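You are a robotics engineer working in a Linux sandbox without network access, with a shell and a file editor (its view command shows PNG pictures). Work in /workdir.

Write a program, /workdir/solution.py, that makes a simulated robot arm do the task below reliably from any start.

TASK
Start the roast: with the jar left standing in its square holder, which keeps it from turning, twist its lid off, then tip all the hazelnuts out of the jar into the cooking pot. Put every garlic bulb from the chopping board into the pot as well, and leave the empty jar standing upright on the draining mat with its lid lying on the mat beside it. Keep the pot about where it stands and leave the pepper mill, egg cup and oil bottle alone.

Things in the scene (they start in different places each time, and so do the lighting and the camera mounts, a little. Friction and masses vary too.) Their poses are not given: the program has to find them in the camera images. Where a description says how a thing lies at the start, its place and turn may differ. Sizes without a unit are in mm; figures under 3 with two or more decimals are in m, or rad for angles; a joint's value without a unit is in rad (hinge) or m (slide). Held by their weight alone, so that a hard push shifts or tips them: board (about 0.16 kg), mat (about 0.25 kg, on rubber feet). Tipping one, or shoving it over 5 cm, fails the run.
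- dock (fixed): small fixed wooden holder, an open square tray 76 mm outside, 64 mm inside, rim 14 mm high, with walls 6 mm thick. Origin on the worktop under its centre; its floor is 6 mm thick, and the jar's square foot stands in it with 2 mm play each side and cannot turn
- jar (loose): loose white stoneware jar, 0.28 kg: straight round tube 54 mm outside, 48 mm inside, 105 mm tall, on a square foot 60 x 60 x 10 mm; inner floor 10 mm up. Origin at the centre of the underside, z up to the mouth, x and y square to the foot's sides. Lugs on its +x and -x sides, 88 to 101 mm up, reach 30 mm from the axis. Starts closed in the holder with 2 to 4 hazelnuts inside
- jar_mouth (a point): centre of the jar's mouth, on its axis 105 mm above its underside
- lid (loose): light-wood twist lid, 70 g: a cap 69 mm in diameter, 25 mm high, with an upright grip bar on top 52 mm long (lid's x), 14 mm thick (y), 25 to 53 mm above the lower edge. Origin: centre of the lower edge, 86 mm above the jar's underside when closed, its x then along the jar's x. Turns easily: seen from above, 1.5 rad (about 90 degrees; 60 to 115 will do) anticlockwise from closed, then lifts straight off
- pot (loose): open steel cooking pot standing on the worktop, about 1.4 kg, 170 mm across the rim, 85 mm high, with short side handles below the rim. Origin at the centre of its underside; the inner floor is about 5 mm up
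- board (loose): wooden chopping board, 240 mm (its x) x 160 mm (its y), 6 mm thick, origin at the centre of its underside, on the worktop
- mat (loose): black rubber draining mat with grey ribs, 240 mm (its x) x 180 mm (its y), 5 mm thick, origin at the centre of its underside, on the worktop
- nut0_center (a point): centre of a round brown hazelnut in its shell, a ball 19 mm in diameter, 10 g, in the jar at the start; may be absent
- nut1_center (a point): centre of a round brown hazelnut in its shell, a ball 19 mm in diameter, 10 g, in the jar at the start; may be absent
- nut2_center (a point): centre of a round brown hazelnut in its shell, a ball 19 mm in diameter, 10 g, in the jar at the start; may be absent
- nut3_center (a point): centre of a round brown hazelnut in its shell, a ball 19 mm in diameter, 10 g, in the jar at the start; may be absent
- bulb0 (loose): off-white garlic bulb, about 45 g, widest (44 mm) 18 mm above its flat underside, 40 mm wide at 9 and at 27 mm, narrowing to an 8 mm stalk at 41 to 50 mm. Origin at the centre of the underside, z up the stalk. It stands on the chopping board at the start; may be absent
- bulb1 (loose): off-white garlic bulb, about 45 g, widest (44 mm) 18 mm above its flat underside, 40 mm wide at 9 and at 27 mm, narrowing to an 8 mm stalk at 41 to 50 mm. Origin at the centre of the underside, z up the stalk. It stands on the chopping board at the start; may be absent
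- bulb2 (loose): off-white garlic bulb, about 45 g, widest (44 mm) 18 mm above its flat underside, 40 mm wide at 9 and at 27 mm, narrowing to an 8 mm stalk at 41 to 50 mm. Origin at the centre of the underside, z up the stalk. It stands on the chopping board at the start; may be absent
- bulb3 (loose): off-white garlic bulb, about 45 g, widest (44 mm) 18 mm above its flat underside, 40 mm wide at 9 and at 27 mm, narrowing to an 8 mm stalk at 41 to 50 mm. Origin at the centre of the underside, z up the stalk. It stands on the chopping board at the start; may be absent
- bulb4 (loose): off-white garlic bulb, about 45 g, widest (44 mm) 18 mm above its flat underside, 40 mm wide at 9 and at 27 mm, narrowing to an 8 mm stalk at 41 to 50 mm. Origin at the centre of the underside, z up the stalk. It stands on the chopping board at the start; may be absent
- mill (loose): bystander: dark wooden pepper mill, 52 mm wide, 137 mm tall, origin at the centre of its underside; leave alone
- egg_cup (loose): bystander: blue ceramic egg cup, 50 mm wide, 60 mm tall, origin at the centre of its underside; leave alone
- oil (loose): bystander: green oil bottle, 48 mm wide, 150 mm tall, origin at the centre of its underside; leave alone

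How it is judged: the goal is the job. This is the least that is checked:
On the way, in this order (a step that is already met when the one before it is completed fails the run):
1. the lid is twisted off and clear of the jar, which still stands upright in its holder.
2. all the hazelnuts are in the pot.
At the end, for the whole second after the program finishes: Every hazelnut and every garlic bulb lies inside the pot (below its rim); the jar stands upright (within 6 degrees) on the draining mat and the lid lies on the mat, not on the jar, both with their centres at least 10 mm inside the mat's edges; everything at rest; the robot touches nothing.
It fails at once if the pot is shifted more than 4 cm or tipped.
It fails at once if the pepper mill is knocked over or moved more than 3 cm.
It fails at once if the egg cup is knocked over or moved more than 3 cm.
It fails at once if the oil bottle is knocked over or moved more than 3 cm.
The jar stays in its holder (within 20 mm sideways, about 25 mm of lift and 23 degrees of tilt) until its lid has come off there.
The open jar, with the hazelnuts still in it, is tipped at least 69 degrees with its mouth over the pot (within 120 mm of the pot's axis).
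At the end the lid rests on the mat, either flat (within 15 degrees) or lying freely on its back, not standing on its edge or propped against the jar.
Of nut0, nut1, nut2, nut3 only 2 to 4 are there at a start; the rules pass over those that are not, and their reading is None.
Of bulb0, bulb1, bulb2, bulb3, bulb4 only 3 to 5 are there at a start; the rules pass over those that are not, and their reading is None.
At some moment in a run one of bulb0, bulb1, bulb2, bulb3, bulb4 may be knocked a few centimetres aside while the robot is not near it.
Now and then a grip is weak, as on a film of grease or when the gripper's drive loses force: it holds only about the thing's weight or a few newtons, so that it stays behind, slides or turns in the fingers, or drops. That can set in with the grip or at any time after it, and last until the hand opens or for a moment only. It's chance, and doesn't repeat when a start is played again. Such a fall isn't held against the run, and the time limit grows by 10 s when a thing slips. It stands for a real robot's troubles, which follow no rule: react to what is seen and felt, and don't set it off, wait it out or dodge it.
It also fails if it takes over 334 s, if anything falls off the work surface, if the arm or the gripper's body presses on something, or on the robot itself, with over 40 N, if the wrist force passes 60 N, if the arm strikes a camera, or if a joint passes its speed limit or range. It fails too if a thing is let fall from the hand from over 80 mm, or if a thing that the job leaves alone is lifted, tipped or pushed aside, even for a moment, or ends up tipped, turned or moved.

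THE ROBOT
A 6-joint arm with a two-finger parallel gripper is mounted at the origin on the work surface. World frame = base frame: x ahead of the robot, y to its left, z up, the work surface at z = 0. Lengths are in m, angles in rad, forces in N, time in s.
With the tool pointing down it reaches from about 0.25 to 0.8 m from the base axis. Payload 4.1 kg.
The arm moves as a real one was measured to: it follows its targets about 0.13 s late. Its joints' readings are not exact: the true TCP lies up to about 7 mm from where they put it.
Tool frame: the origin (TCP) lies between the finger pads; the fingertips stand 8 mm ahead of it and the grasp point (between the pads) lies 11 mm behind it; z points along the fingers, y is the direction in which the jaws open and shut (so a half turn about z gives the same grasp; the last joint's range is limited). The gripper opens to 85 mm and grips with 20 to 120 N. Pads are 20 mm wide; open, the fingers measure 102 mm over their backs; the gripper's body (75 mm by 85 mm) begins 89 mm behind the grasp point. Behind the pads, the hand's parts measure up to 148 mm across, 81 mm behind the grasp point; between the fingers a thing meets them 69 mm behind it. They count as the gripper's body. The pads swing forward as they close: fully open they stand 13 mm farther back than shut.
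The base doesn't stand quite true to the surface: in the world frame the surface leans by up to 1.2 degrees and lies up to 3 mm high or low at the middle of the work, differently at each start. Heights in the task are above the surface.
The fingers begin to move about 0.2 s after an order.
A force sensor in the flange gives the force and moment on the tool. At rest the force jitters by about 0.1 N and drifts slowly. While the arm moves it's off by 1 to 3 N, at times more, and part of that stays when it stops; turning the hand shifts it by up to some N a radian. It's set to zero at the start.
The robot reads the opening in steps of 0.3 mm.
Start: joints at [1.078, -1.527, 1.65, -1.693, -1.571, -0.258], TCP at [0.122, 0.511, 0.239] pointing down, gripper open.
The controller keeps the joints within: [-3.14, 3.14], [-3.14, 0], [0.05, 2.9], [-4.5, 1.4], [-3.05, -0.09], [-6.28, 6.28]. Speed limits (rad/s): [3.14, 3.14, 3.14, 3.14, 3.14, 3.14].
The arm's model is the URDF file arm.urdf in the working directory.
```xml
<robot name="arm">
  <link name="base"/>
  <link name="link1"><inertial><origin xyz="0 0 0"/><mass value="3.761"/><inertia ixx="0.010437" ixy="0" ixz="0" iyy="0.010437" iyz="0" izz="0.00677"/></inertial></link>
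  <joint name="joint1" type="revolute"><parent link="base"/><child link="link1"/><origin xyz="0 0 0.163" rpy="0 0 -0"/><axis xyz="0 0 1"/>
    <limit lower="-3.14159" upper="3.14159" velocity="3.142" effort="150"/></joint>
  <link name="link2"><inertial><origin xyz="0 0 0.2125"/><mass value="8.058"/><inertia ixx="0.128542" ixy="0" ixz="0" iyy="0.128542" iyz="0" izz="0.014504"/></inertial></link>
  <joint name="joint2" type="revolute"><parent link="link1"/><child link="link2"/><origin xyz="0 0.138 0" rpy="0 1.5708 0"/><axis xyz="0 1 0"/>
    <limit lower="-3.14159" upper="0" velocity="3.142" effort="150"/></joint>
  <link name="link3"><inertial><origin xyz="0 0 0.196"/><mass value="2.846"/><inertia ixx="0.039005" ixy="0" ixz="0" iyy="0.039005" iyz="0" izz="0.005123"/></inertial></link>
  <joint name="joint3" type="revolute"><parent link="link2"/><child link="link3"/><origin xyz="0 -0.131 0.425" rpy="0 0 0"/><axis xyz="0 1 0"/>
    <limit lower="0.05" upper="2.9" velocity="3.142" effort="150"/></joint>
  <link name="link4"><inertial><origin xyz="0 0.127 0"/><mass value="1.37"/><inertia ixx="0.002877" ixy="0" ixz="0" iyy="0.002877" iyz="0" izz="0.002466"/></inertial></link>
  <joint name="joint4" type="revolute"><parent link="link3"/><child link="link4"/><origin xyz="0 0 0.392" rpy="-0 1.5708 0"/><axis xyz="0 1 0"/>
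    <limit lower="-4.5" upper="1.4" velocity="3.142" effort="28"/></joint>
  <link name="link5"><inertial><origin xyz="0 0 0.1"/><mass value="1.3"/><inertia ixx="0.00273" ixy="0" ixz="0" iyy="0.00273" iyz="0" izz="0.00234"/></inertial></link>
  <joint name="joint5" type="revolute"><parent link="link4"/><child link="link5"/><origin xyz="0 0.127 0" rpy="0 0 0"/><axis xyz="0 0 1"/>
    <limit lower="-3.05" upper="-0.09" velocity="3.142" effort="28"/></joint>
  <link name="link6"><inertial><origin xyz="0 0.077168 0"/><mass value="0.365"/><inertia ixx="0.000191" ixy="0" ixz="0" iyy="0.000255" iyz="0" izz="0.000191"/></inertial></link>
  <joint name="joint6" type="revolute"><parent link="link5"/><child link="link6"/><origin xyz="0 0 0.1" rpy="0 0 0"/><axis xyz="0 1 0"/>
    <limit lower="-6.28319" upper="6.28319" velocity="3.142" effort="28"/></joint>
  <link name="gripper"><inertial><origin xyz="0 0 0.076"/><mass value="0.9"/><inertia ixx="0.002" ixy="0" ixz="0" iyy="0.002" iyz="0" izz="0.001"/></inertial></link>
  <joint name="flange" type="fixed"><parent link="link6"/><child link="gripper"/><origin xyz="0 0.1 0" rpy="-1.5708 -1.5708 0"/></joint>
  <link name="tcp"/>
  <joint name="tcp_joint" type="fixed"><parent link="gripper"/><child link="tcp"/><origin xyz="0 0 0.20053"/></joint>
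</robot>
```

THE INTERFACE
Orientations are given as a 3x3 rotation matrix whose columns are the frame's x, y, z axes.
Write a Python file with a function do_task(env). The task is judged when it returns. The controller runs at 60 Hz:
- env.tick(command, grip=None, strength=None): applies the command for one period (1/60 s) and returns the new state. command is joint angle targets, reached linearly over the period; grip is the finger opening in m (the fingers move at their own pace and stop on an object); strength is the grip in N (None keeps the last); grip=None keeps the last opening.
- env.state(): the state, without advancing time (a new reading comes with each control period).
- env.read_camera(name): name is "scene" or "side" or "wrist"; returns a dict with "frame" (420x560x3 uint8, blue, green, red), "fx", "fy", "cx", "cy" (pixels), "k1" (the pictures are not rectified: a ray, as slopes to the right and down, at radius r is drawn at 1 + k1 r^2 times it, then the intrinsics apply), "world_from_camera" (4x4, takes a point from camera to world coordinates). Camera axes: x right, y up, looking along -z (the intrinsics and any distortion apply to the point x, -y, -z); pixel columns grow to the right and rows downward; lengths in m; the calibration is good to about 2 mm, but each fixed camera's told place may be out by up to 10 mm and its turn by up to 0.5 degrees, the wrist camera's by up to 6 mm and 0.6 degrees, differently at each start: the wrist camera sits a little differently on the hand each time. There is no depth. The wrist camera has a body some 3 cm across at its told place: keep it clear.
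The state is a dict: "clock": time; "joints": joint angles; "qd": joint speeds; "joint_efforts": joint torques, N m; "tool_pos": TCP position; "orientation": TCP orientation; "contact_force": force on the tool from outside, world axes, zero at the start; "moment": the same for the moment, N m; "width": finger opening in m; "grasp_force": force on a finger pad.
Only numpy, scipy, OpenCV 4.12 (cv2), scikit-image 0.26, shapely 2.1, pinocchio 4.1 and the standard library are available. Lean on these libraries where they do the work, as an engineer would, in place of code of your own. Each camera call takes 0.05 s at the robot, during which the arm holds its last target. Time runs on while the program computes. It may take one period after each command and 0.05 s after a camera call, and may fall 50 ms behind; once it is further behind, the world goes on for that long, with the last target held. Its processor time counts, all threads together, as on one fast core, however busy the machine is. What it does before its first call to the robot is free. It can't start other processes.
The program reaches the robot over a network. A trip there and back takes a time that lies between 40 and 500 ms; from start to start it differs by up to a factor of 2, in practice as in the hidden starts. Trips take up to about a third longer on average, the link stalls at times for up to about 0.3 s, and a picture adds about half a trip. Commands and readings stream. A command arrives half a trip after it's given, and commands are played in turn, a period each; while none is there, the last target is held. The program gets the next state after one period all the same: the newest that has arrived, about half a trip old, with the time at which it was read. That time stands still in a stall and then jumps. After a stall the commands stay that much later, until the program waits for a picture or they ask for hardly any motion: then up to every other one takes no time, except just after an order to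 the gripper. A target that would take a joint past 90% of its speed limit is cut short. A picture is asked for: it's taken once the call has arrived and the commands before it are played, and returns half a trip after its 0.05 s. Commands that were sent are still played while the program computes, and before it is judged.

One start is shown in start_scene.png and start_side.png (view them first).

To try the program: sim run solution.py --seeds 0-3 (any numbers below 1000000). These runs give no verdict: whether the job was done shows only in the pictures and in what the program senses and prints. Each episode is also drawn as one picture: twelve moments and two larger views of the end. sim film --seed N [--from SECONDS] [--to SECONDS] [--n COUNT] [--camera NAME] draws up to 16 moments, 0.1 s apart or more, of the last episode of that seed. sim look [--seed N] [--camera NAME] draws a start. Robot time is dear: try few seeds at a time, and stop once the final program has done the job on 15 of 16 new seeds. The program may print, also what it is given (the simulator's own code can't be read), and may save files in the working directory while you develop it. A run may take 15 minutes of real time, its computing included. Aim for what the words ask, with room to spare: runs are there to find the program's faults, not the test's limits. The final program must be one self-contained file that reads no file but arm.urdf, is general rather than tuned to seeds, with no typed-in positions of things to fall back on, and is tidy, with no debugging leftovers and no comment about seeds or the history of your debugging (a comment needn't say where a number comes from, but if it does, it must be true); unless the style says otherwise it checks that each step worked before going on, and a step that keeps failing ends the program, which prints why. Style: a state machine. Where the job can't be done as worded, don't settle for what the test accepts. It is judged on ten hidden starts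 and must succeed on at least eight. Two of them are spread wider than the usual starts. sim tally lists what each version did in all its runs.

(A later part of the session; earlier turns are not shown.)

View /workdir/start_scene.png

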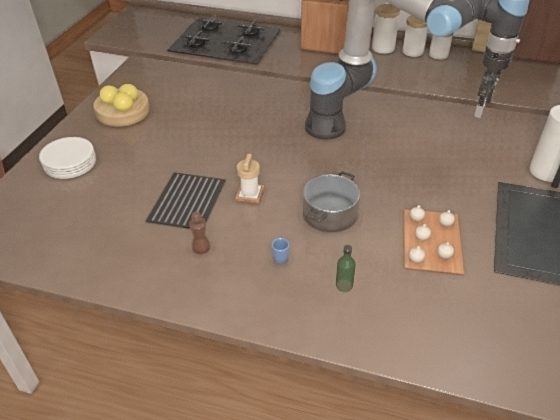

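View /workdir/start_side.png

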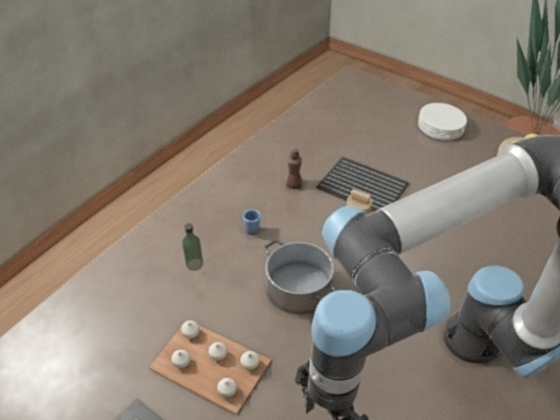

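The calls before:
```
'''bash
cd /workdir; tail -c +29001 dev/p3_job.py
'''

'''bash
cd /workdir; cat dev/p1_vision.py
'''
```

```text
4)
        self.grasp("lid", LID, lid, bar_hand(lid, hover[3]), 40, (0.008, 0.018))
        return State.TWIST_LID if twist > 0.15 else State.LIFT_LID

    def grip_fallen_lid(self):
        """Take a lid that does not lie flat by its cap, if possible so that it can be put down flat."""
        lid = self.world.lid
        centre, options = transform(lid, CAP_HEIGHT / 2 * UP), []
        depth = tip_reach(2 * LID_RADIUS) - 0.008
        headings = yaws(12) if lean(lid) > 2.9 else yaws(2)
        for turn, tilt in itertools.product(headings, np.arange(-0.8, 0.81, 0.2)):
            hand = hand_at(centre, depth, bearing(lid[:3, 2]) + turn, tilt)
            flat = abs(lean(lid) * np.cos(turn) + tilt) < 0.9
            options.append(Option(abs(tilt) + (0 if flat else 1.5), [backed_off(hand, 0.07), hand]))
        _, hand = self.begin(options, OPEN, "the fallen lid", but="lid")
        self.grasp("lid", LID, lid, hand, 40, (0.058, 0.074))
        return State.LIFT_LID

    def twist_lid(self):
        robot = self.robot
        try:
            self.move(robot.hand + [0, 0, 0, self.twist_left, 0], pace=0.5, force=25.0)
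            if robot.width > self.load.width + 0.004 or robot.grip_is_weak:
                raise StepFailed("the grip on the bar gave way")
        except StepFailed:
            if self.load:
                self.release(0.06)
            raise
        return State.LIFT_LID

    def lift_lid(self):
        self.move(shifted(self.robot.hand, 0.04 * UP), pace=0.4, force=25.0)
        return State.PLACE_LID

    def place_lid(self):
        spots = [(0.0, x, 0.0) for x in (-0.06, 0.06)] + [(0.5, x, y) for x in (-0.07, 0.07) for y in (-0.04, 0.04)]
        self.set_down(spots, [(0.0, 0.0), (2.0, 2.35), (2.0, -2.35)])
        return State.FIND_LID

    def find_jar(self):
        world = self.world
        guess = make_pose(world.jar[:3, 3], bearing(world.jar[:3, 0]))
        view = self.look_down(guess[:3, 3], 0.36)
        jar = self.see_upright_jar(view, guess)
        if jar is None:
            jar = self.search("jar", JAR, is_glaze, guess[:3, 3])
        world.jar = jar
        if lean(jar) < 0.15:
            if distance(view.eye, jar[:, 3]) > 0.012:
                view = self.look_down(jar[:3, 3], 0.36)
            self.nuts_in_jar = count_nuts(view, transform(jar, JAR_FLOOR * UP), JAR_BORE)
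            self.report(f"{self.nuts_in_jar} hazelnuts in the jar")
            if self.nuts_at_start is None:
                self.nuts_at_start = self.nuts_in_jar = max(self.nuts_in_jar, 2)
        return State.CHECK_POT if world.jar_done() and not self.nuts_in_jar else State.GRIP_JAR

    def grip_jar(self):
        jar, robot = self.world.jar, self.robot
        upright = lean(jar) < 0.15

        def jar_hand(jar, yaw, tilt):
            return hand_at(transform(jar, JAR_GRIP_HEIGHT * UP), JAR_GRIP_DEPTH, yaw, tilt)

        options = []
        if upright:
            # Best with a lug above each pad, where it can catch a jar that slides.
            ways = [(0.4 * abs(np.cos(turn)) + cost, bearing(jar[:3, 0]) + turn, tilt) for turn in yaws(16)
                    for cost, tilt in ((0.0, JAR_SLANT), (4.0, 0.5), (4.5, 0.15))]
        else:
            ways = []
            for sign, tilt in itertools.product((1, -1), np.arange(-1.0, 1.01, 0.1)):
                angle = wrap(sign * lean(jar) + tilt)        # the slant that this grip would have
                if abs(angle) < 2.4:
                    regrip = abs(angle) > MAX_TILT - 0.1     # the jar could only be laid down, not stood up
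                    ways.append((abs(angle - JAR_SLANT) + 8 * regrip, bearing(sign * jar[:3, 2]), tilt))
        for cost, yaw, tilt in ways:
            hand = jar_hand(jar, yaw, tilt)
            options.append(Option(cost, [backed_off(hand, 0.07), hand, shifted(hand, 0.06 * UP)]))
        hand = self.begin(options, OPEN, "the jar", but="jar")[1]
        (closer, support), = search_pose([robot.look()], JAR, [jar], grid(*[np.arange(-0.008, 0.009, 0.002)] * 2, [0.0]),
                                         [0.003] * 3 + [0.01 if upright else 0.04] * 2 + [0.05])
        if support > 0.5:
            jar = self.world.jar = closer
        self.grasp("jar", JAR, jar, jar_hand(jar, *hand[3:]), 80, (0.046, 0.063))

        self.move(shifted(robot.hand, 0.02 * UP), pace=0.5, force=50.0)      # the grip's preload eases off
        if (self.load_has_moved() or robot.grip_is_weak) and upright:
            robot.creep(-0.02 * UP, 5.0)
            self.release()
            raise StepFailed("the grip on the jar gave way")
        can_pour = upright and slant(self.load) - POUR_PITCH > -MAX_TILT
        return State.POUR if self.nuts_in_jar and can_pour else State.PLACE_JAR

    def pour(self):
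        options = [Option(0.0, self.pouring_hands(yaw)) for yaw in self.robot.hand[3] + yaws(24)]
        hands = self.begin(options, self.load.width, "pour")
        for goals, pace in (([], 0), (hands[1:2], 0.7), (hands[2:3], 0.7), (hands[3:], 0.3)):
            if goals:
                self.move(*goals, pace=pace)
            if self.load_has_moved() or self.robot.grip_is_weak:
                self.move(shifted(self.robot.hand, 0.04 * UP), pace=0.7)
                raise StepFailed("the grip on the jar gave way")
        self.move(hands[2], hands[1], hands[0], pace=0.9)
        return State.PLACE_JAR

    def place_jar(self):
        spots = [(5 * abs(x) + 10 * abs(y), x, y) for x, y in grid((-0.075, -0.04, 0.04, 0.075), (-0.045, 0.0, 0.045))
                 if distance(transform(self.world.mat, [x, y, 0]), self.world.lid[:, 3]) > 0.085]
        self.set_down(spots, [(0.0, 0.0), (10.0, np.pi / 2), (10.0, -np.pi / 2)])
        return State.FIND_JAR

    def check_pot(self):
        world = self.world
        view = self.look_down(world.pot[:3, 3], 0.36)
        pot, support = fit_pose([view], POT, world.pot, [0.008, 0.008, 0.002, 0.005, 0.005, 0.001])
        if support > 0.5:
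            world.pot = make_pose(pot[:3, 3], bearing(world.pot[:3, 0]))
        floor = transform(world.pot, POT_FLOOR * UP)
        world.in_pot = bulbs_in_pot(view, floor)
        self.nuts_in_pot = max(self.nuts_in_pot, count_nuts(view, floor, POT_RADIUS - 0.008))
        self.report(f"{self.nuts_in_pot} hazelnuts and {len(world.in_pot)} bulbs in the pot")
        return State.PICK_PIECE

    def pick_piece(self):
        world, robot = self.world, self.robot
        if not world.pieces:
            return State.INSPECT
        piece = max(world.pieces, key=lambda one: obstacle_clearance(
            one.centre[None, None], np.zeros(1), world.obstacles(but=one))[0])
        robot.preshape(OPEN)
        self.hover_over(piece)

        world.forget(piece)
        seen = self.refresh_pieces(robot.look(), piece.centre, piece.name)
        target = next((new for new in seen if distance(new.centre, piece.centre) < 0.012), None)
        if target is None:
            self.report(f"the {piece.name} is not where it was last seen")
            self.look_alikes.append(piece.centre)
            return State.PICK_PIECE

        hand, opening = self.hover_over(target)
        robot.preshape(opening)
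        size = 2 * target.shape.radius
        self.grasp(target.name, target.shape, make_pose(target.centre), hand, 40, (0.65 * size, 1.2 * size))
        world.forget(target)
        self.move(backed_off(robot.hand, 0.05), pace=0.8)
        return State.PUT_IN_POT

    def put_in_pot(self):
        world = self.world
        opening = self.robot.width + 0.016
        floor = transform(world.pot, POT_FLOOR * UP)
        spots = np.array([floor + r * heading(a) for r, n in ((0.046, 20), (0.025, 10), (0.0, 1)) for a in yaws(n)])
        free = cdist(spots[:, :2], np.reshape(world.in_pot, (-1, 3))[:, :2]).min(1, initial=0.055)
        options = []
        for k in np.argsort(-free, kind="stable")[:5]:
            for turn, height in itertools.product(yaws(4), (0.022, 0.04, 0.058)):
                hand = self.hand_for(spots[k] + height * UP, bearing(spots[k] - floor) + turn, 0.0)
                options.append(Option(60 * height - 200 * free[k], [shifted(hand, (0.11 - height) * UP), hand]))
        above, hand = self.begin(options, opening, "the pot")
        try:
            self.move(hand, pace=0.6, force=8.0)
        except StepFailed:
            # A piece that has come down on the others is as good as in.
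            if self.load is None or self.robot.hand[2] > floor[2] + 0.075:
                raise
        self.release(opening)
        self.move(above)
        return State.CHECK_POT

    def inspect(self):
        world = self.world
        views = [self.robot.calibrated(shot) for shot in self.sweep()]
        for name, shape, state in (("lid", CAP, State.FIND_LID), ("jar", JAR, State.FIND_JAR)):
            pose = getattr(world, name)
            seen, support = fit_pose([best_view(views, pose[:3, 3])], shape, pose, LEVEL, (10, 6, 3, 2))
            if name not in self.rechecked and (support < 0.4 or distance(seen[:, 3], pose[:, 3]) > 0.02):
                self.rechecked.add(name)
                self.report(f"the {name} may have moved")
                return state
        for kind in ["bulb"] + ["hazelnut"] * (self.nuts_in_pot < self.nuts_at_start):
            world.pieces = [piece for piece in self.find_pieces(views, Chart.whole(), kind)
                            if sum(distance(piece.centre, place) < 0.015 for place in self.look_alikes) < 2]
            if world.pieces:
                return State.PICK_PIECE
        if self.nuts_in_pot < self.nuts_at_start or len(world.in_pot) < self.bulbs_at_start:
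            if not self.thorough:
                self.thorough = True
                return State.INSPECT
            self.report("fewer things were counted in the pot than at the start, but none is seen outside it")
        return State.DONE


def do_task(env):
    Job(env).run()
```

```text
# ---------------------------------------------------------------------------------------- shapes

def segment(start, end, step):
    """Points along a straight edge, each with the edge's direction (n x 6)."""
    start, end = np.asarray(start, float), np.asarray(end, float)
    length = np.linalg.norm(end - start)
    n = max(2, int(length / step))
    points = start + np.outer((np.arange(n) + 0.5) / n, end - start)
    return np.hstack([points, np.tile((end - start) / length, (n, 1))])


def circle(radius, z, n=48):
    a = np.arange(n) * 2 * np.pi / n
    return np.column_stack([radius * np.cos(a), radius * np.sin(a), np.full(n, z),
                            -np.sin(a), np.cos(a), np.zeros(n)])


class Cylinder:
    def __init__(self, radius, bottom, top):
        self.radius, self.bottom, self.top = radius, bottom, top
        self.rims = np.vstack([circle(radius, bottom), circle(radius, top)])
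        self.corners = self.rims[::2, :3]
        self.skin = np.vstack([circle(radius, z, 12)[:, :3]
                               for z in np.linspace(bottom, top, 2 + int((top - bottom) / 0.02))])

    def edges(self, eye):
        edges = [self.rims]
        away = np.hypot(eye[0], eye[1])
        if away > 1.2 * self.radius:
            for side in (-1, 1):
                flank = self.radius * heading(bearing(eye) + side * np.arccos(self.radius / away))
                edges.append(segment(flank + self.bottom * UP, flank + self.top * UP, 0.005))
        return np.vstack(edges)

    def contains(self, p):
        return ((np.hypot(p[..., 0], p[..., 1]) < self.radius - 2e-4)
                & (p[..., 2] > self.bottom) & (p[..., 2] < self.top))


class Box:
    def __init__(self, half, bottom, top, step=0.004):
        self.low, self.high = np.array([-half[0], -half[1], bottom]), np.array([*half, top])
        self.corners = self.skin = np.array(list(itertools.product(*zip(self.low, self.high))))
        self.wires = np.vstack([segment(a, b, step) for a, b in itertools.combinations(self.corners, 2)
                                if np.count_nonzero(a != b) == 1])

    def edges(self, eye):
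        return self.wires

    def contains(self, p):
        return ((p > self.low + 1e-4) & (p < self.high - 1e-4)).all(-1)


class Solid:
    """A thing made of convex parts, with further edges as `details`."""

    def __init__(self, *parts, details=()):
        self.parts, self.details = parts, list(details)
        self.skin = np.vstack([part.skin for part in parts])

    def outline(self, eye):
        """The edges that are not hidden from an eye given in the thing's own frame."""
        edges = np.vstack([part.edges(eye) for part in self.parts] + self.details)
        sight = eye - edges[:, :3]
        sight /= np.linalg.norm(sight, axis=1, keepdims=True)
        probes = edges[:, None, :3] + sight[:, None] * np.geomspace(0.002, 0.1, 12)[:, None]
        return edges[~np.any([part.contains(probes).any(1) for part in self.parts], axis=0)]


class Wire:
    """A thing known only by edges that are always in sight."""

    def __init__(self, *edges):
        self.edges = np.vstack(edges)

    def outline(self, eye):
        return self.edges


class Ball:
    def __init__(self, radius):
        self.radius = radius
        self.ring = circle(radius, 0.0, 32)
        self.skin = np.vstack([self.ring[::3, :3], -radius * UP])

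    def outline(self, eye):
        facing = make_pose(np.zeros(3), bearing(eye), np.arctan2(np.hypot(*eye[:2]), eye[2]))[:3, :3]
        return np.hstack([self.ring[:, :3] @ facing.T, self.ring[:, 3:] @ facing.T])


def rectangle(half, z):
    corners = [(sx * half[0], sy * half[1], z) for sx, sy in ((1, 1), (-1, 1), (-1, -1), (1, -1))]
    return Wire(*[segment(corners[i - 1], corners[i], 0.008) for i in range(4)])


CAP = Solid(Cylinder(LID_RADIUS, 0.0, CAP_HEIGHT))
BAR = Solid(Box((0.0255, 0.0062), CAP_HEIGHT, LID_HEIGHT, 0.003))     # less its rounded edges
LID = Solid(*CAP.parts, *BAR.parts)
LID_ON_DOCK = Solid(*LID.parts, Box((0.038, 0.038), -LID_SEAT - DOCK_FLOOR, -LID_SEAT + 0.008))
TUBE = Cylinder(JAR_RADIUS, JAR_FLOOR, JAR_HEIGHT)
TUBE.rims = np.array([e for e in TUBE.rims if e[2] < JAR_HEIGHT or abs(e[0]) < 0.8 * JAR_RADIUS])
LUGS = np.array([e for e in circle(0.0305, 0.101) if abs(e[0]) > 0.024])     # they stand in for the rim there
JAR = Solid(TUBE, Box((0.03, 0.03), 0.0, JAR_FLOOR), details=(circle(JAR_BORE, JAR_HEIGHT), LUGS))
JAR_OUTSIDE = Solid(*JAR.parts, details=(LUGS,))     # all that shows of it when it is overexposed
POT = Wire(circle(POT_RADIUS, POT_HEIGHT, 90))
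POT_BODY = Solid(Cylinder(POT_RADIUS + 0.004, 0.0, POT_HEIGHT))
POT_HANDLES = Wire(*[segment((side * x, -0.02, 0.07), (side * x, 0.02, 0.07), 0.003)
                     for side in (-1, 1) for x in (0.113, 0.119)])
MAT = rectangle(MAT_HALF, MAT_TOP)
BOARD = rectangle(BOARD_HALF, BOARD_TOP)
BULB = Ball(BULB_RADIUS)
NUT = Ball(NUT_RADIUS)


# ---------------------------------------------------------------------------------------- vision

# How far off a thing that stands on the worktop may be from a first guess: see `fit_pose`.
LEVEL = [0.008, 0.008, 0.008, 0.005, 0.005, 0.08]


class View:
    """One picture with its camera model. `pose` has x right, y down and z ahead."""

    def __init__(self, shot):
        self.focal = np.array([shot["fx"], shot["fy"]])
        self.centre = np.array([shot["cx"], shot["cy"]])
        self.k1 = shot["k1"]
        self.pose = shot["world_from_camera"] @ np.diag([1.0, -1.0, -1.0, 1.0])
        self.lab = cv2.GaussianBlur(cv2.cvtColor(shot["frame"].astype(np.float32) / 255, cv2.COLOR_BGR2Lab),
                                    (0, 0), 0.7)
        self.clear = np.ones(self.lab.shape[:2], np.float32)     # 0 where something blocks the sight
        self.worktop = None

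    @property
    def eye(self):
        return self.pose[:3, 3]

    @cached_property
    def edge_field(self):
        """Per pixel: the nearby edge's normal as cosine and sine of twice its angle, and `clear`."""
        dx, dy = (cv2.Sobel(self.lab, -1, *order, scale=1 / 8) * np.float32([1, 2, 2])
                  for order in ((1, 0), (0, 1)))
        xx, xy, yy = (cv2.GaussianBlur(product.sum(2) * self.clear, (0, 0), 1.7)
                      for product in (dx * dx, dx * dy, dy * dy))
        strength = xx + yy + 1.0
        return np.dstack([(xx - yy) / strength, 2 * xy / strength, np.ones_like(xx)]) * self.clear[..., None]

    def project(self, points):
        local = (points - self.eye) @ self.pose[:3, :3]
        slope = local[..., :2] / np.maximum(local[..., 2:], 1e-3)
        r2 = np.minimum((slope ** 2).sum(-1, keepdims=True), 1.2)
        return slope * (1 + self.k1 * r2) * self.focal + self.centre

    def sample(self, layer, pixels):
        pixels = np.atleast_2d(pixels).astype(np.float32)
        values = cv2.remap(layer, pixels if pixels.ndim == 3 else pixels[None], None, cv2.INTER_LINEAR)
        return values if pixels.ndim == 3 else values[0]

    def mask(self, colour):
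        return colour(Lab(*cv2.split(self.lab)), self.worktop).astype(np.float32)

    def elbow_room(self, point):
        """How many pixels lie between a point and the nearest border or blocked pixel."""
        room = cv2.distanceTransform(np.pad(self.clear[1:-1, 1:-1], 1).astype(np.uint8), cv2.DIST_L2, 3)
        return self.sample(room, self.project(point))[0]

    def paint(self, point_sets):
        """Mask of the convex hulls of sets of world points."""
        mask = np.zeros(self.clear.shape, np.uint8)
        for points in point_sets:
            cv2.fillConvexPoly(mask, cv2.convexHull(np.round(self.project(points)).astype(np.int32)), 1)
        return mask

    def silhouette(self, solid, pose):
        return self.paint(transform(pose, part.corners) for part in solid.parts)

    def hide(self, mask):
        self.clear = self.clear * (1 - cv2.dilate(mask, np.ones((5, 5), np.uint8)))

    def hide_hand(self, tool, width, holding):
        """Block the gripper's pixels. A held thing covers the pads' faces, so those are left clear."""
        tip, half = tip_reach(width), width / 2
        parts = [grid((-0.02, 0.015), (-0.04, 0.04), (-0.14, -0.099))]
        for side in ((1, -1, 1), (1, 1, 1)):
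            pad = grid((0.009 if holding else -0.01, 0.01), (half + 0.001, half + 0.008), (tip - 0.075, tip))
            finger = grid((-0.006, 0.006), (half + 0.006, half + 0.017), (tip - 0.075, tip - 0.04))
            knuckle = np.vstack([grid((0.0, 0.016), (half, half + 0.04), [tip - 0.08]),
                                 grid((0.0, 0.018), (0.012, half + 0.04), [-0.125])])
            parts += [pad * side, finger * side, knuckle * side]
        self.hide(self.paint(transform(tool, part) for part in parts))


def trace(view, shape, pose):
    """A shape's outline in a view: points in its own frame, their pixels and their normals."""
    edges = shape.outline(transform(np.linalg.inv(pose), view.eye))
    points = edges[:, :3]
    pixels = view.project(transform(pose, points))
    along = view.project(transform(pose, points + 1e-3 * edges[:, 3:])) - pixels
    return points, pixels, along[:, ::-1] * (1, -1) / (np.linalg.norm(along, axis=1, keepdims=True) + 1e-9)


def probe_edges(view, shape, pose, reach):
    """The visible part of `trace`, and the contrast up to `reach` pixels along each normal."""
    points, pixels, normals = trace(view, shape, pose)
    lines = pixels[:, None] + normals[:, None] * np.arange(-reach - 2, reach + 3)[:, None]
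    seen = view.sample(view.clear, lines[:, reach:reach + 5]).min(1) > 0.99
    if not seen.any():
        return points[:0], pixels[:0], normals[:0], np.zeros((0, 2 * reach + 3))
    points, pixels, normals, lines = points[seen], pixels[seen], normals[seen], lines[seen]
    sideways = normals[:, None, ::-1] * (1, -1)
    profile = sum(view.sample(view.lab, lines + k * sideways) for k in (-1.2, 0, 1.2)) / 3
    contrast = np.linalg.norm((profile[:, 2:] - profile[:, :-2]) * (1, 2, 2), axis=2)
    return points, pixels, normals, contrast * (view.sample(view.clear, lines)[:, 1:-1] > 0.99)


def edge_score(views, shape, pose, reach=1):
    """0 to 1: how much of the outline lies on an edge in the pictures."""
    contrast = np.vstack([probe_edges(view, shape, pose, reach)[3] for view in views])
    if len(contrast) < 12:
        return 0.0
    best = contrast[:, 1:-1].max(1)
    return float(np.mean(best / (best + 5)))


def match_edges(view, shape, pose, reach):
    """Pair outline points with the strongest edge near each; a point without one gets no weight."""
    points, pixels, normals, contrast = probe_edges(view, shape, pose, reach)
    left, middle, right = contrast[:, :-2], contrast[:, 1:-1], contrast[:, 2:]
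    offsets = np.arange(-reach, reach + 1)
    peaks = np.sqrt(middle) * (middle >= left) * (middle >= right) * np.exp(-0.5 * (offsets / reach) ** 2)
    best = (np.arange(len(points)), peaks.argmax(1))
    bend = np.minimum(left[best] - 2 * middle[best] + right[best], -1e-6)
    offset = offsets[best[1]] + np.clip(0.5 * (left[best] - right[best]) / bend, -0.5, 0.5)
    weight = np.clip((middle[best] - 1.5) / 5, 0, 1) * (peaks[best] > 0)
    return points, pixels + normals * offset[:, None], normals, weight


def fit_pose(views, shape, start, spread, reaches=(8, 5, 3, 2)):
    """Pull a shape's outline onto the pictures' edges.

    `spread` is the expected error of `start`: three shifts and three turns, along the world's axes.
    Returns the pose and the share of the outline that found an edge.
    """
    spread = np.asarray(spread, float)

    def moved(x):
        pose = start.copy()
        pose[:3, :3] = pin.exp3(x[3:] * spread[3:]) @ start[:3, :3]
        pose[:3, 3] += x[:3] * spread[:3]
        return pose

    def misses(x):
        pose = moved(x)
        return np.concatenate([((view.project(transform(pose, points)) - found) * normals).sum(1)
                               for view, (points, found, normals, _) in zip(views, matches)])

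    x = np.zeros(6)
    for reach in reaches:
        matches = [match_edges(view, shape, moved(x), reach) for view in views]
        weight = np.concatenate([match[3] for match in matches])
        if len(weight) < 12:
            return start, 0.0
        for scale in (reach / 2, reach / 4):     # Cauchy weights for the edges, but not for the prior
            trust = weight / np.sqrt(1 + (misses(x) / scale) ** 2)
            x = least_squares(lambda x: np.concatenate([misses(x) * trust, x]), x, method="lm", ftol=1e-2).x
    return moved(x), float(np.sum((np.abs(misses(x)) < 1.2) * (weight > 0.2)) / (len(weight) + 4))


def shift_scores(views, shape, pose, shifts):
    """How well a shape's outline lines up with the pictures' edges at each of many shifts."""
    total, seen = 0.0, 0.0
    for view in views:
        points, _, normals = trace(view, shape, moved_by(pose, shifts.mean(0)))
        stride = 1 + len(points) // 100
        pixels = view.project(transform(pose, points[::stride]) + shifts[:, None])
        field, (nx, ny) = view.sample(view.edge_field, pixels), normals[::stride].T
        total = total + field[..., 0] @ (nx * nx - ny * ny) + field[..., 1] @ (2 * nx * ny)
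        seen = seen + field[..., 2].sum(1)
    return total / (seen + 15)


def search_pose(views, shape, poses, shifts, spread, keep=8):
    """Try each pose at each shift, and fit the most promising. Returns (pose, support) pairs."""
    tried = []
    for pose in poses:
        scores = shift_scores(views, shape, pose, shifts)
        tried.append((scores.max(), moved_by(pose, shifts[scores.argmax()])))
    tried.sort(key=lambda item: -item[0])
    return [fit_pose(views, shape, pose, spread, (5, 4, 3, 2)) for _, pose in tried[:keep]]


def calibrate_mount(views, told_mount):
    """The wrist camera's true place in the tool frame, from where it sees the open finger pads."""
    tip, lines = tip_reach(OPEN), []
    for y in (-OPEN / 2, OPEN / 2):
        lines += [segment((-PAD_HALF, y, tip), (PAD_HALF, y, tip), 0.001),
                  segment((-PAD_HALF, y, tip), (-PAD_HALF, y, tip - 0.8 * PAD_LENGTH), 0.002),
                  segment((PAD_HALF, y, tip), (PAD_HALF, y, tip - PAD_LENGTH), 0.003)]
    pads = Wire(*lines)
    lens = told_mount[:3, 3]
    pads.edges[:, :3] -= lens
    for view in views:
        view.pose = told_mount
    shifts = itertools.product(np.arange(-0.008, 0.0081, 0.002), np.arange(-0.008, 0.0081, 0.002),
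                               (-0.004, 0.0, 0.004))
    starts = sorted((make_pose(lens + shift) for shift in shifts),
                    key=lambda pose: -edge_score(views[::2], pads, pose, 2))
    fits = [fit_pose(views, pads, start, [0.004] * 3 + [0.002, 0.002, 0.005], (4, 3, 2)) for start in starts[:3]]
    pose, support = max(fits, key=lambda fit: fit[1])
    return make_pose(lens) @ np.linalg.inv(pose) @ told_mount, support


# Colour classes: masks of a view, told apart in Lab relative to the worktop's own colour.

Lab = namedtuple("Lab", "light red yellow")


def worktop_colour(views):
    return Lab(*np.median(np.vstack([view.lab[view.clear > 0][::9] for view in views]), axis=0))


def is_board(px, top):
    return (px.red > top.red + 4) & (px.yellow > top.yellow + 5)


def is_lid(px, top):
    redder, yellower = px.red - top.red, px.yellow - top.yellow
    washed_out = (px.light > 80) & (yellower - redder > 4.5)
    return ((yellower > np.maximum(4, 1.7 * redder + 1)) | washed_out) & (px.red > -4)


def is_mat(px, top):
    rubber = cv2.morphologyEx(px.light, cv2.MORPH_OPEN, np.ones((7, 7), np.uint8))
    dark = (rubber < 0.75 * top.light) & (px.red < 0.6 * top.red) & (px.yellow < 0.5 * top.yellow)
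    ribs = dark & (px.light - rubber > 12)
    return dark & (cv2.blur(ribs.astype(np.float32), (25, 25)) > 0.05)


def is_steel(px, top):
    return (px.yellow < 0.5 * top.yellow) & ~is_mat(px, top)


def is_white(px, top):
    return (px.light > 0.9 * top.light) & (px.red < 0.4 * top.red + 2) & (px.yellow < 0.6 * top.yellow + 4)


def is_glaze(px, top):
    """The jar, whose glossy side is often in shadow, with its dark inside filled in."""
    pale = (px.light > 0.65 * top.light) & (px.red < 0.4 * top.red + 1.5) & (px.yellow < 0.6 * top.yellow + 2)
    pale = cv2.morphologyEx(pale.astype(np.uint8), cv2.MORPH_OPEN, np.ones((7, 7), np.uint8))
    return cv2.morphologyEx(pale, cv2.MORPH_CLOSE, np.ones((45, 45), np.uint8))


def is_brown(px, top):
    return ((px.light < top.light) & (px.red * top.light > 1.45 * top.red * px.light) & (px.yellow > 2)
            & (px.red * top.yellow > 1.15 * top.red * px.yellow))


def is_nut(px, top):
    return is_brown(px, top) & ~is_board(px, top)


def is_green(px, top):
    return (px.red < -5) & (px.yellow < 25)


def is_blue(px, top):
    return (px.yellow < -8) & (px.red < 4)


class Chart:
    """A rectangle of the worktop, on which the views' colour classes are drawn as seen from above."""

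    def __init__(self, low, high, cell):
        self.low, self.cell = np.asarray(low[:2], float), cell
        axes = [np.arange(low[k], high[k], cell) for k in (0, 1)]
        self.xy = np.stack(np.meshgrid(*axes, indexing="ij"), -1).astype(np.float32)

    @classmethod
    def whole(cls):
        return cls((0.0, -0.8), (0.92, 0.8), 0.004)

    @classmethod
    def around(cls, centre, half, cell=0.002):
        return cls(centre[:2] - half, centre[:2] + half, cell)

    def draw(self, views, colour, heights):
        """Share of the sightings of each cell, at the given heights, that have the colour."""
        hits, sightings = 0, 1e-3
        for view in views:
            layers = np.dstack([view.mask(colour) * view.clear, view.clear])
            for z in heights:
                points = np.dstack([self.xy, np.broadcast_to(np.float32(z), self.xy.shape[:2])])
                values = view.sample(layers, view.project(points))
                hits, sightings = hits + values[..., 0], sightings + values[..., 1]
        return (hits / sightings).astype(np.float32)

    def _match(self, drawing, outside, margin):
        """Colour inside a figure less colour round it; `outside` is the signed distance from it."""
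        core, ring = outside < 0, (outside > 0.25 * margin) & (outside < margin)
        kernel = core / core.sum() - ring / ring.sum()
        return cv2.filter2D(drawing, -1, kernel.astype(np.float32), borderType=cv2.BORDER_CONSTANT)

    def _offsets(self, radius):
        n = int(radius / self.cell) + 1
        return np.mgrid[-n:n + 1, -n:n + 1] * self.cell

    def discs(self, drawing, radius, least, count):
        """Centres of the best-matching discs, best first."""
        margin = min(0.6 * radius, 0.02)
        score = self._match(drawing, np.hypot(*self._offsets(radius + margin)) - radius, margin)
        peaks = peak_local_max(score, min_distance=int(radius / self.cell), threshold_abs=least,
                               num_peaks=count, exclude_border=False)
        return list(self.low + peaks * self.cell)

    def rectangle(self, drawing, half):
        """Score, centre and yaw of the best-matching rectangle."""
        x, y = self._offsets(np.hypot(*half) + 0.03)
        found = []
        for yaw in np.radians(np.arange(0, 180, 4)):
            c, s = np.cos(yaw), np.sin(yaw)
            outside = np.maximum(abs(c * x + s * y) - half[0], abs(c * y - s * x) - half[1])
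            _, score, _, (column, row) = cv2.minMaxLoc(self._match(drawing, outside, 0.02))
            found.append((score, self.xy[row, column], yaw))
        return max(found, key=lambda item: item[0])


def best_view(views, point):
    return max(views, key=lambda view: view.elbow_room(point))


def best_yaw(views, shape, pose):
    """`pose` turned about the vertical to where a shape with half-turn symmetry matches best."""
    def score(turned):
        return 2 * edge_score(views, shape, turned, 2) + shift_scores(views, shape, turned, np.zeros((1, 3)))[0]

    return max((make_pose(pose[:3, 3], yaw) for yaw in np.arange(0, np.pi, 0.04)), key=score)


def bar_yaw(views, cap):
    """Yaw of the lid's bar, which stands a little off the cap's middle if the lid leans."""
    shifts = grid(*[np.arange(-0.006, 0.0061, 0.001)] * 2, [0.0])
    return max(np.arange(0, np.pi, 0.04),
               key=lambda yaw: shift_scores(views, BAR, make_pose(cap[:3, 3], yaw), shifts).max())


def find_slab(views, name, shape, half, colour):
    chart = Chart.whole()
    score, xy, yaw = chart.rectangle(chart.draw(views, colour, [MAT_TOP]), half)
    if score < 0.35:
        raise StepFailed(f"the {name} is not to be seen")
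    return fit_pose(views, shape, make_pose([*xy, 0.0], yaw), LEVEL)[0]


def find_round(views, chart, shape, radius, colour, base, height, count=6):
    """Round things whose origin is `base` up and that show their `radius` at `height` above that.

    Returns (pose, support) pairs within the arm's reach, best first.
    """
    fits = []
    for xy in chart.discs(chart.draw(views, colour, [base + height]), radius, 0.3, count):
        if 0.2 < np.hypot(*xy) < REACH:
            view = best_view(views, np.array([*xy, base + height]))
            spread = LEVEL if radius > 0.03 else [0.005, 0.005, 0.001] + LEVEL[3:]
            fits.append(fit_pose([view], shape, make_pose([*xy, base]), spread))
    return sorted(fits, key=lambda fit: -fit[1])


def find_column(views, colour, height):
    """Where an upright thing of one colour stands, or None."""
    chart = Chart.whole()
    votes = cv2.GaussianBlur(chart.draw(views, colour, np.linspace(0.1, 0.8, 4) * height), (0, 0), 2)
    return chart.xy[np.unravel_index(votes.argmax(), votes.shape)] if votes.max() > 0.25 else None


def disc_of_points(centre, radius, step):
    offsets = grid(*[np.arange(-radius, radius, step)] * 2, [0.0])
    return centre + offsets[np.linalg.norm(offsets, axis=1) < radius]


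def best_apart(points, scores, least, spacing, count):
    """Up to `count` of the best-scoring points, no two nearer than `spacing`."""
    chosen = []
    while len(chosen) < count and scores.max() > least:
        chosen.append(points[scores.argmax()])
        scores = np.where(np.linalg.norm(points - chosen[-1], axis=1) < spacing, -np.inf, scores)
    return chosen


def count_nuts(view, floor, radius):
    """Hazelnuts on the round floor of the jar or the pot: they are redder than it, even in shadow."""
    redness = view.lab[..., 1] / (view.lab[..., 0] + 10)
    centre = floor + NUT_RADIUS * UP
    plain = np.percentile(view.sample(redness, view.project(disc_of_points(centre, radius, 0.002))), 20)
    points = disc_of_points(centre, radius - 0.7 * NUT_RADIUS, 0.0015)
    patches = view.sample(redness, view.project(points[:, None] + disc_of_points(0, 0.006, 0.002)))
    return len(best_apart(points, np.percentile(patches, 25, axis=1) - plain, 0.025, 0.016, 4))


def bulbs_in_pot(view, floor):
    """Centres of the bulbs in the pot, by their round outlines."""
    points = disc_of_points(floor + BULB_WAIST * UP, POT_RADIUS - BULB_RADIUS - 0.004, 0.0015)
    return best_apart(points, shift_scores([view], BULB, np.eye(4), points), 0.4, 0.033, 5)


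def find_in_hand(view, shape, expected):
    """Pose in the tool frame of a held thing, which can slide between the pads and turn about their axis."""
    spread = [0.004, 0.001, 0.004, 0.01, 0.08, 0.01]
    pose, support = max((fit_pose([view], shape, expected, spread, reaches)
                         for reaches in ((3, 2), (5, 3, 2), (9, 6, 4, 2))), key=lambda fit: fit[1])
    if support > 0.6:
        return pose
    grip = make_pose([0, 0, -0.02])
    turned = [grip @ make_pose(np.zeros(3), 0, pitch) @ np.linalg.inv(grip) @ expected
              for pitch in np.radians(np.arange(-132, 133, 6))]
    shifts = grid(np.arange(-0.03, 0.031, 0.003), [0.0], np.arange(-0.028, 0.04, 0.004))
    fits = search_pose([view], shape, turned, shifts, spread, 12)
    return max(fits + [(pose, support + 0.12)], key=lambda fit: fit[1])[0]


def find_fallen(views, shape, colour, place, bases):
    """Pose of a solid that rests, in any attitude, round `place` at one of the heights `bases`; or None."""
    masks = [view.mask(colour) for view in views]

    def merit(fit):
        pose, support = fit
        inside = [view.silhouette(shape, pose) * view.clear for view in views]
        cover = sum((mask * area).sum() for mask, area in zip(masks, inside)) / (np.sum(inside) + 500)
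        return support * min(1.0, cover / 0.8)

    def attitudes(leans, base):
        for pitch, yaw, spin in itertools.product(np.radians(leans), np.radians(np.arange(0, 360, 10)), (0, 1)):
            if pitch > 0 or (yaw < np.pi and not spin):
                pose = make_pose(np.zeros(3), yaw, pitch) @ make_pose(np.zeros(3), spin * np.pi / 2)
                skin = transform(pose, shape.skin)
                yield moved_by(pose, [*-skin[:, :2].mean(0), base - skin[:, 2].min()])

    chart, best = Chart.around(place, 0.17, 0.004), (0.4, None)
    # The likely attitudes come first, and an unlikely one has to fit clearly better.
    for leans, play, handicap in (((0,), 0.004, 0.0), ((90,), 0.03, 0.03), ((20, 45, 68, 110, 135, 160), 0.1, 0.08)):
        for base in bases:
            filled = cv2.blur(chart.draw(views, colour, [base + 0.035]), (9, 9)) > 0.55
            shifts = np.column_stack([chart.xy[filled], np.zeros(filled.sum())])
            shifts = shifts[np.argsort(np.linalg.norm(shifts[:, :2] - place[:2], axis=1))[:1500]]
            if len(shifts):
                for fit in search_pose(views, shape, attitudes(leans, base), shifts,
                                       [0.004, 0.004, 0.005, play, play, 0.1], 5 + len(leans)):
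                    best = max(best, (merit(fit) - handicap, fit[0]), key=lambda item: item[0])
        if best[0] > 0.55:
            break
    return best[1]
```

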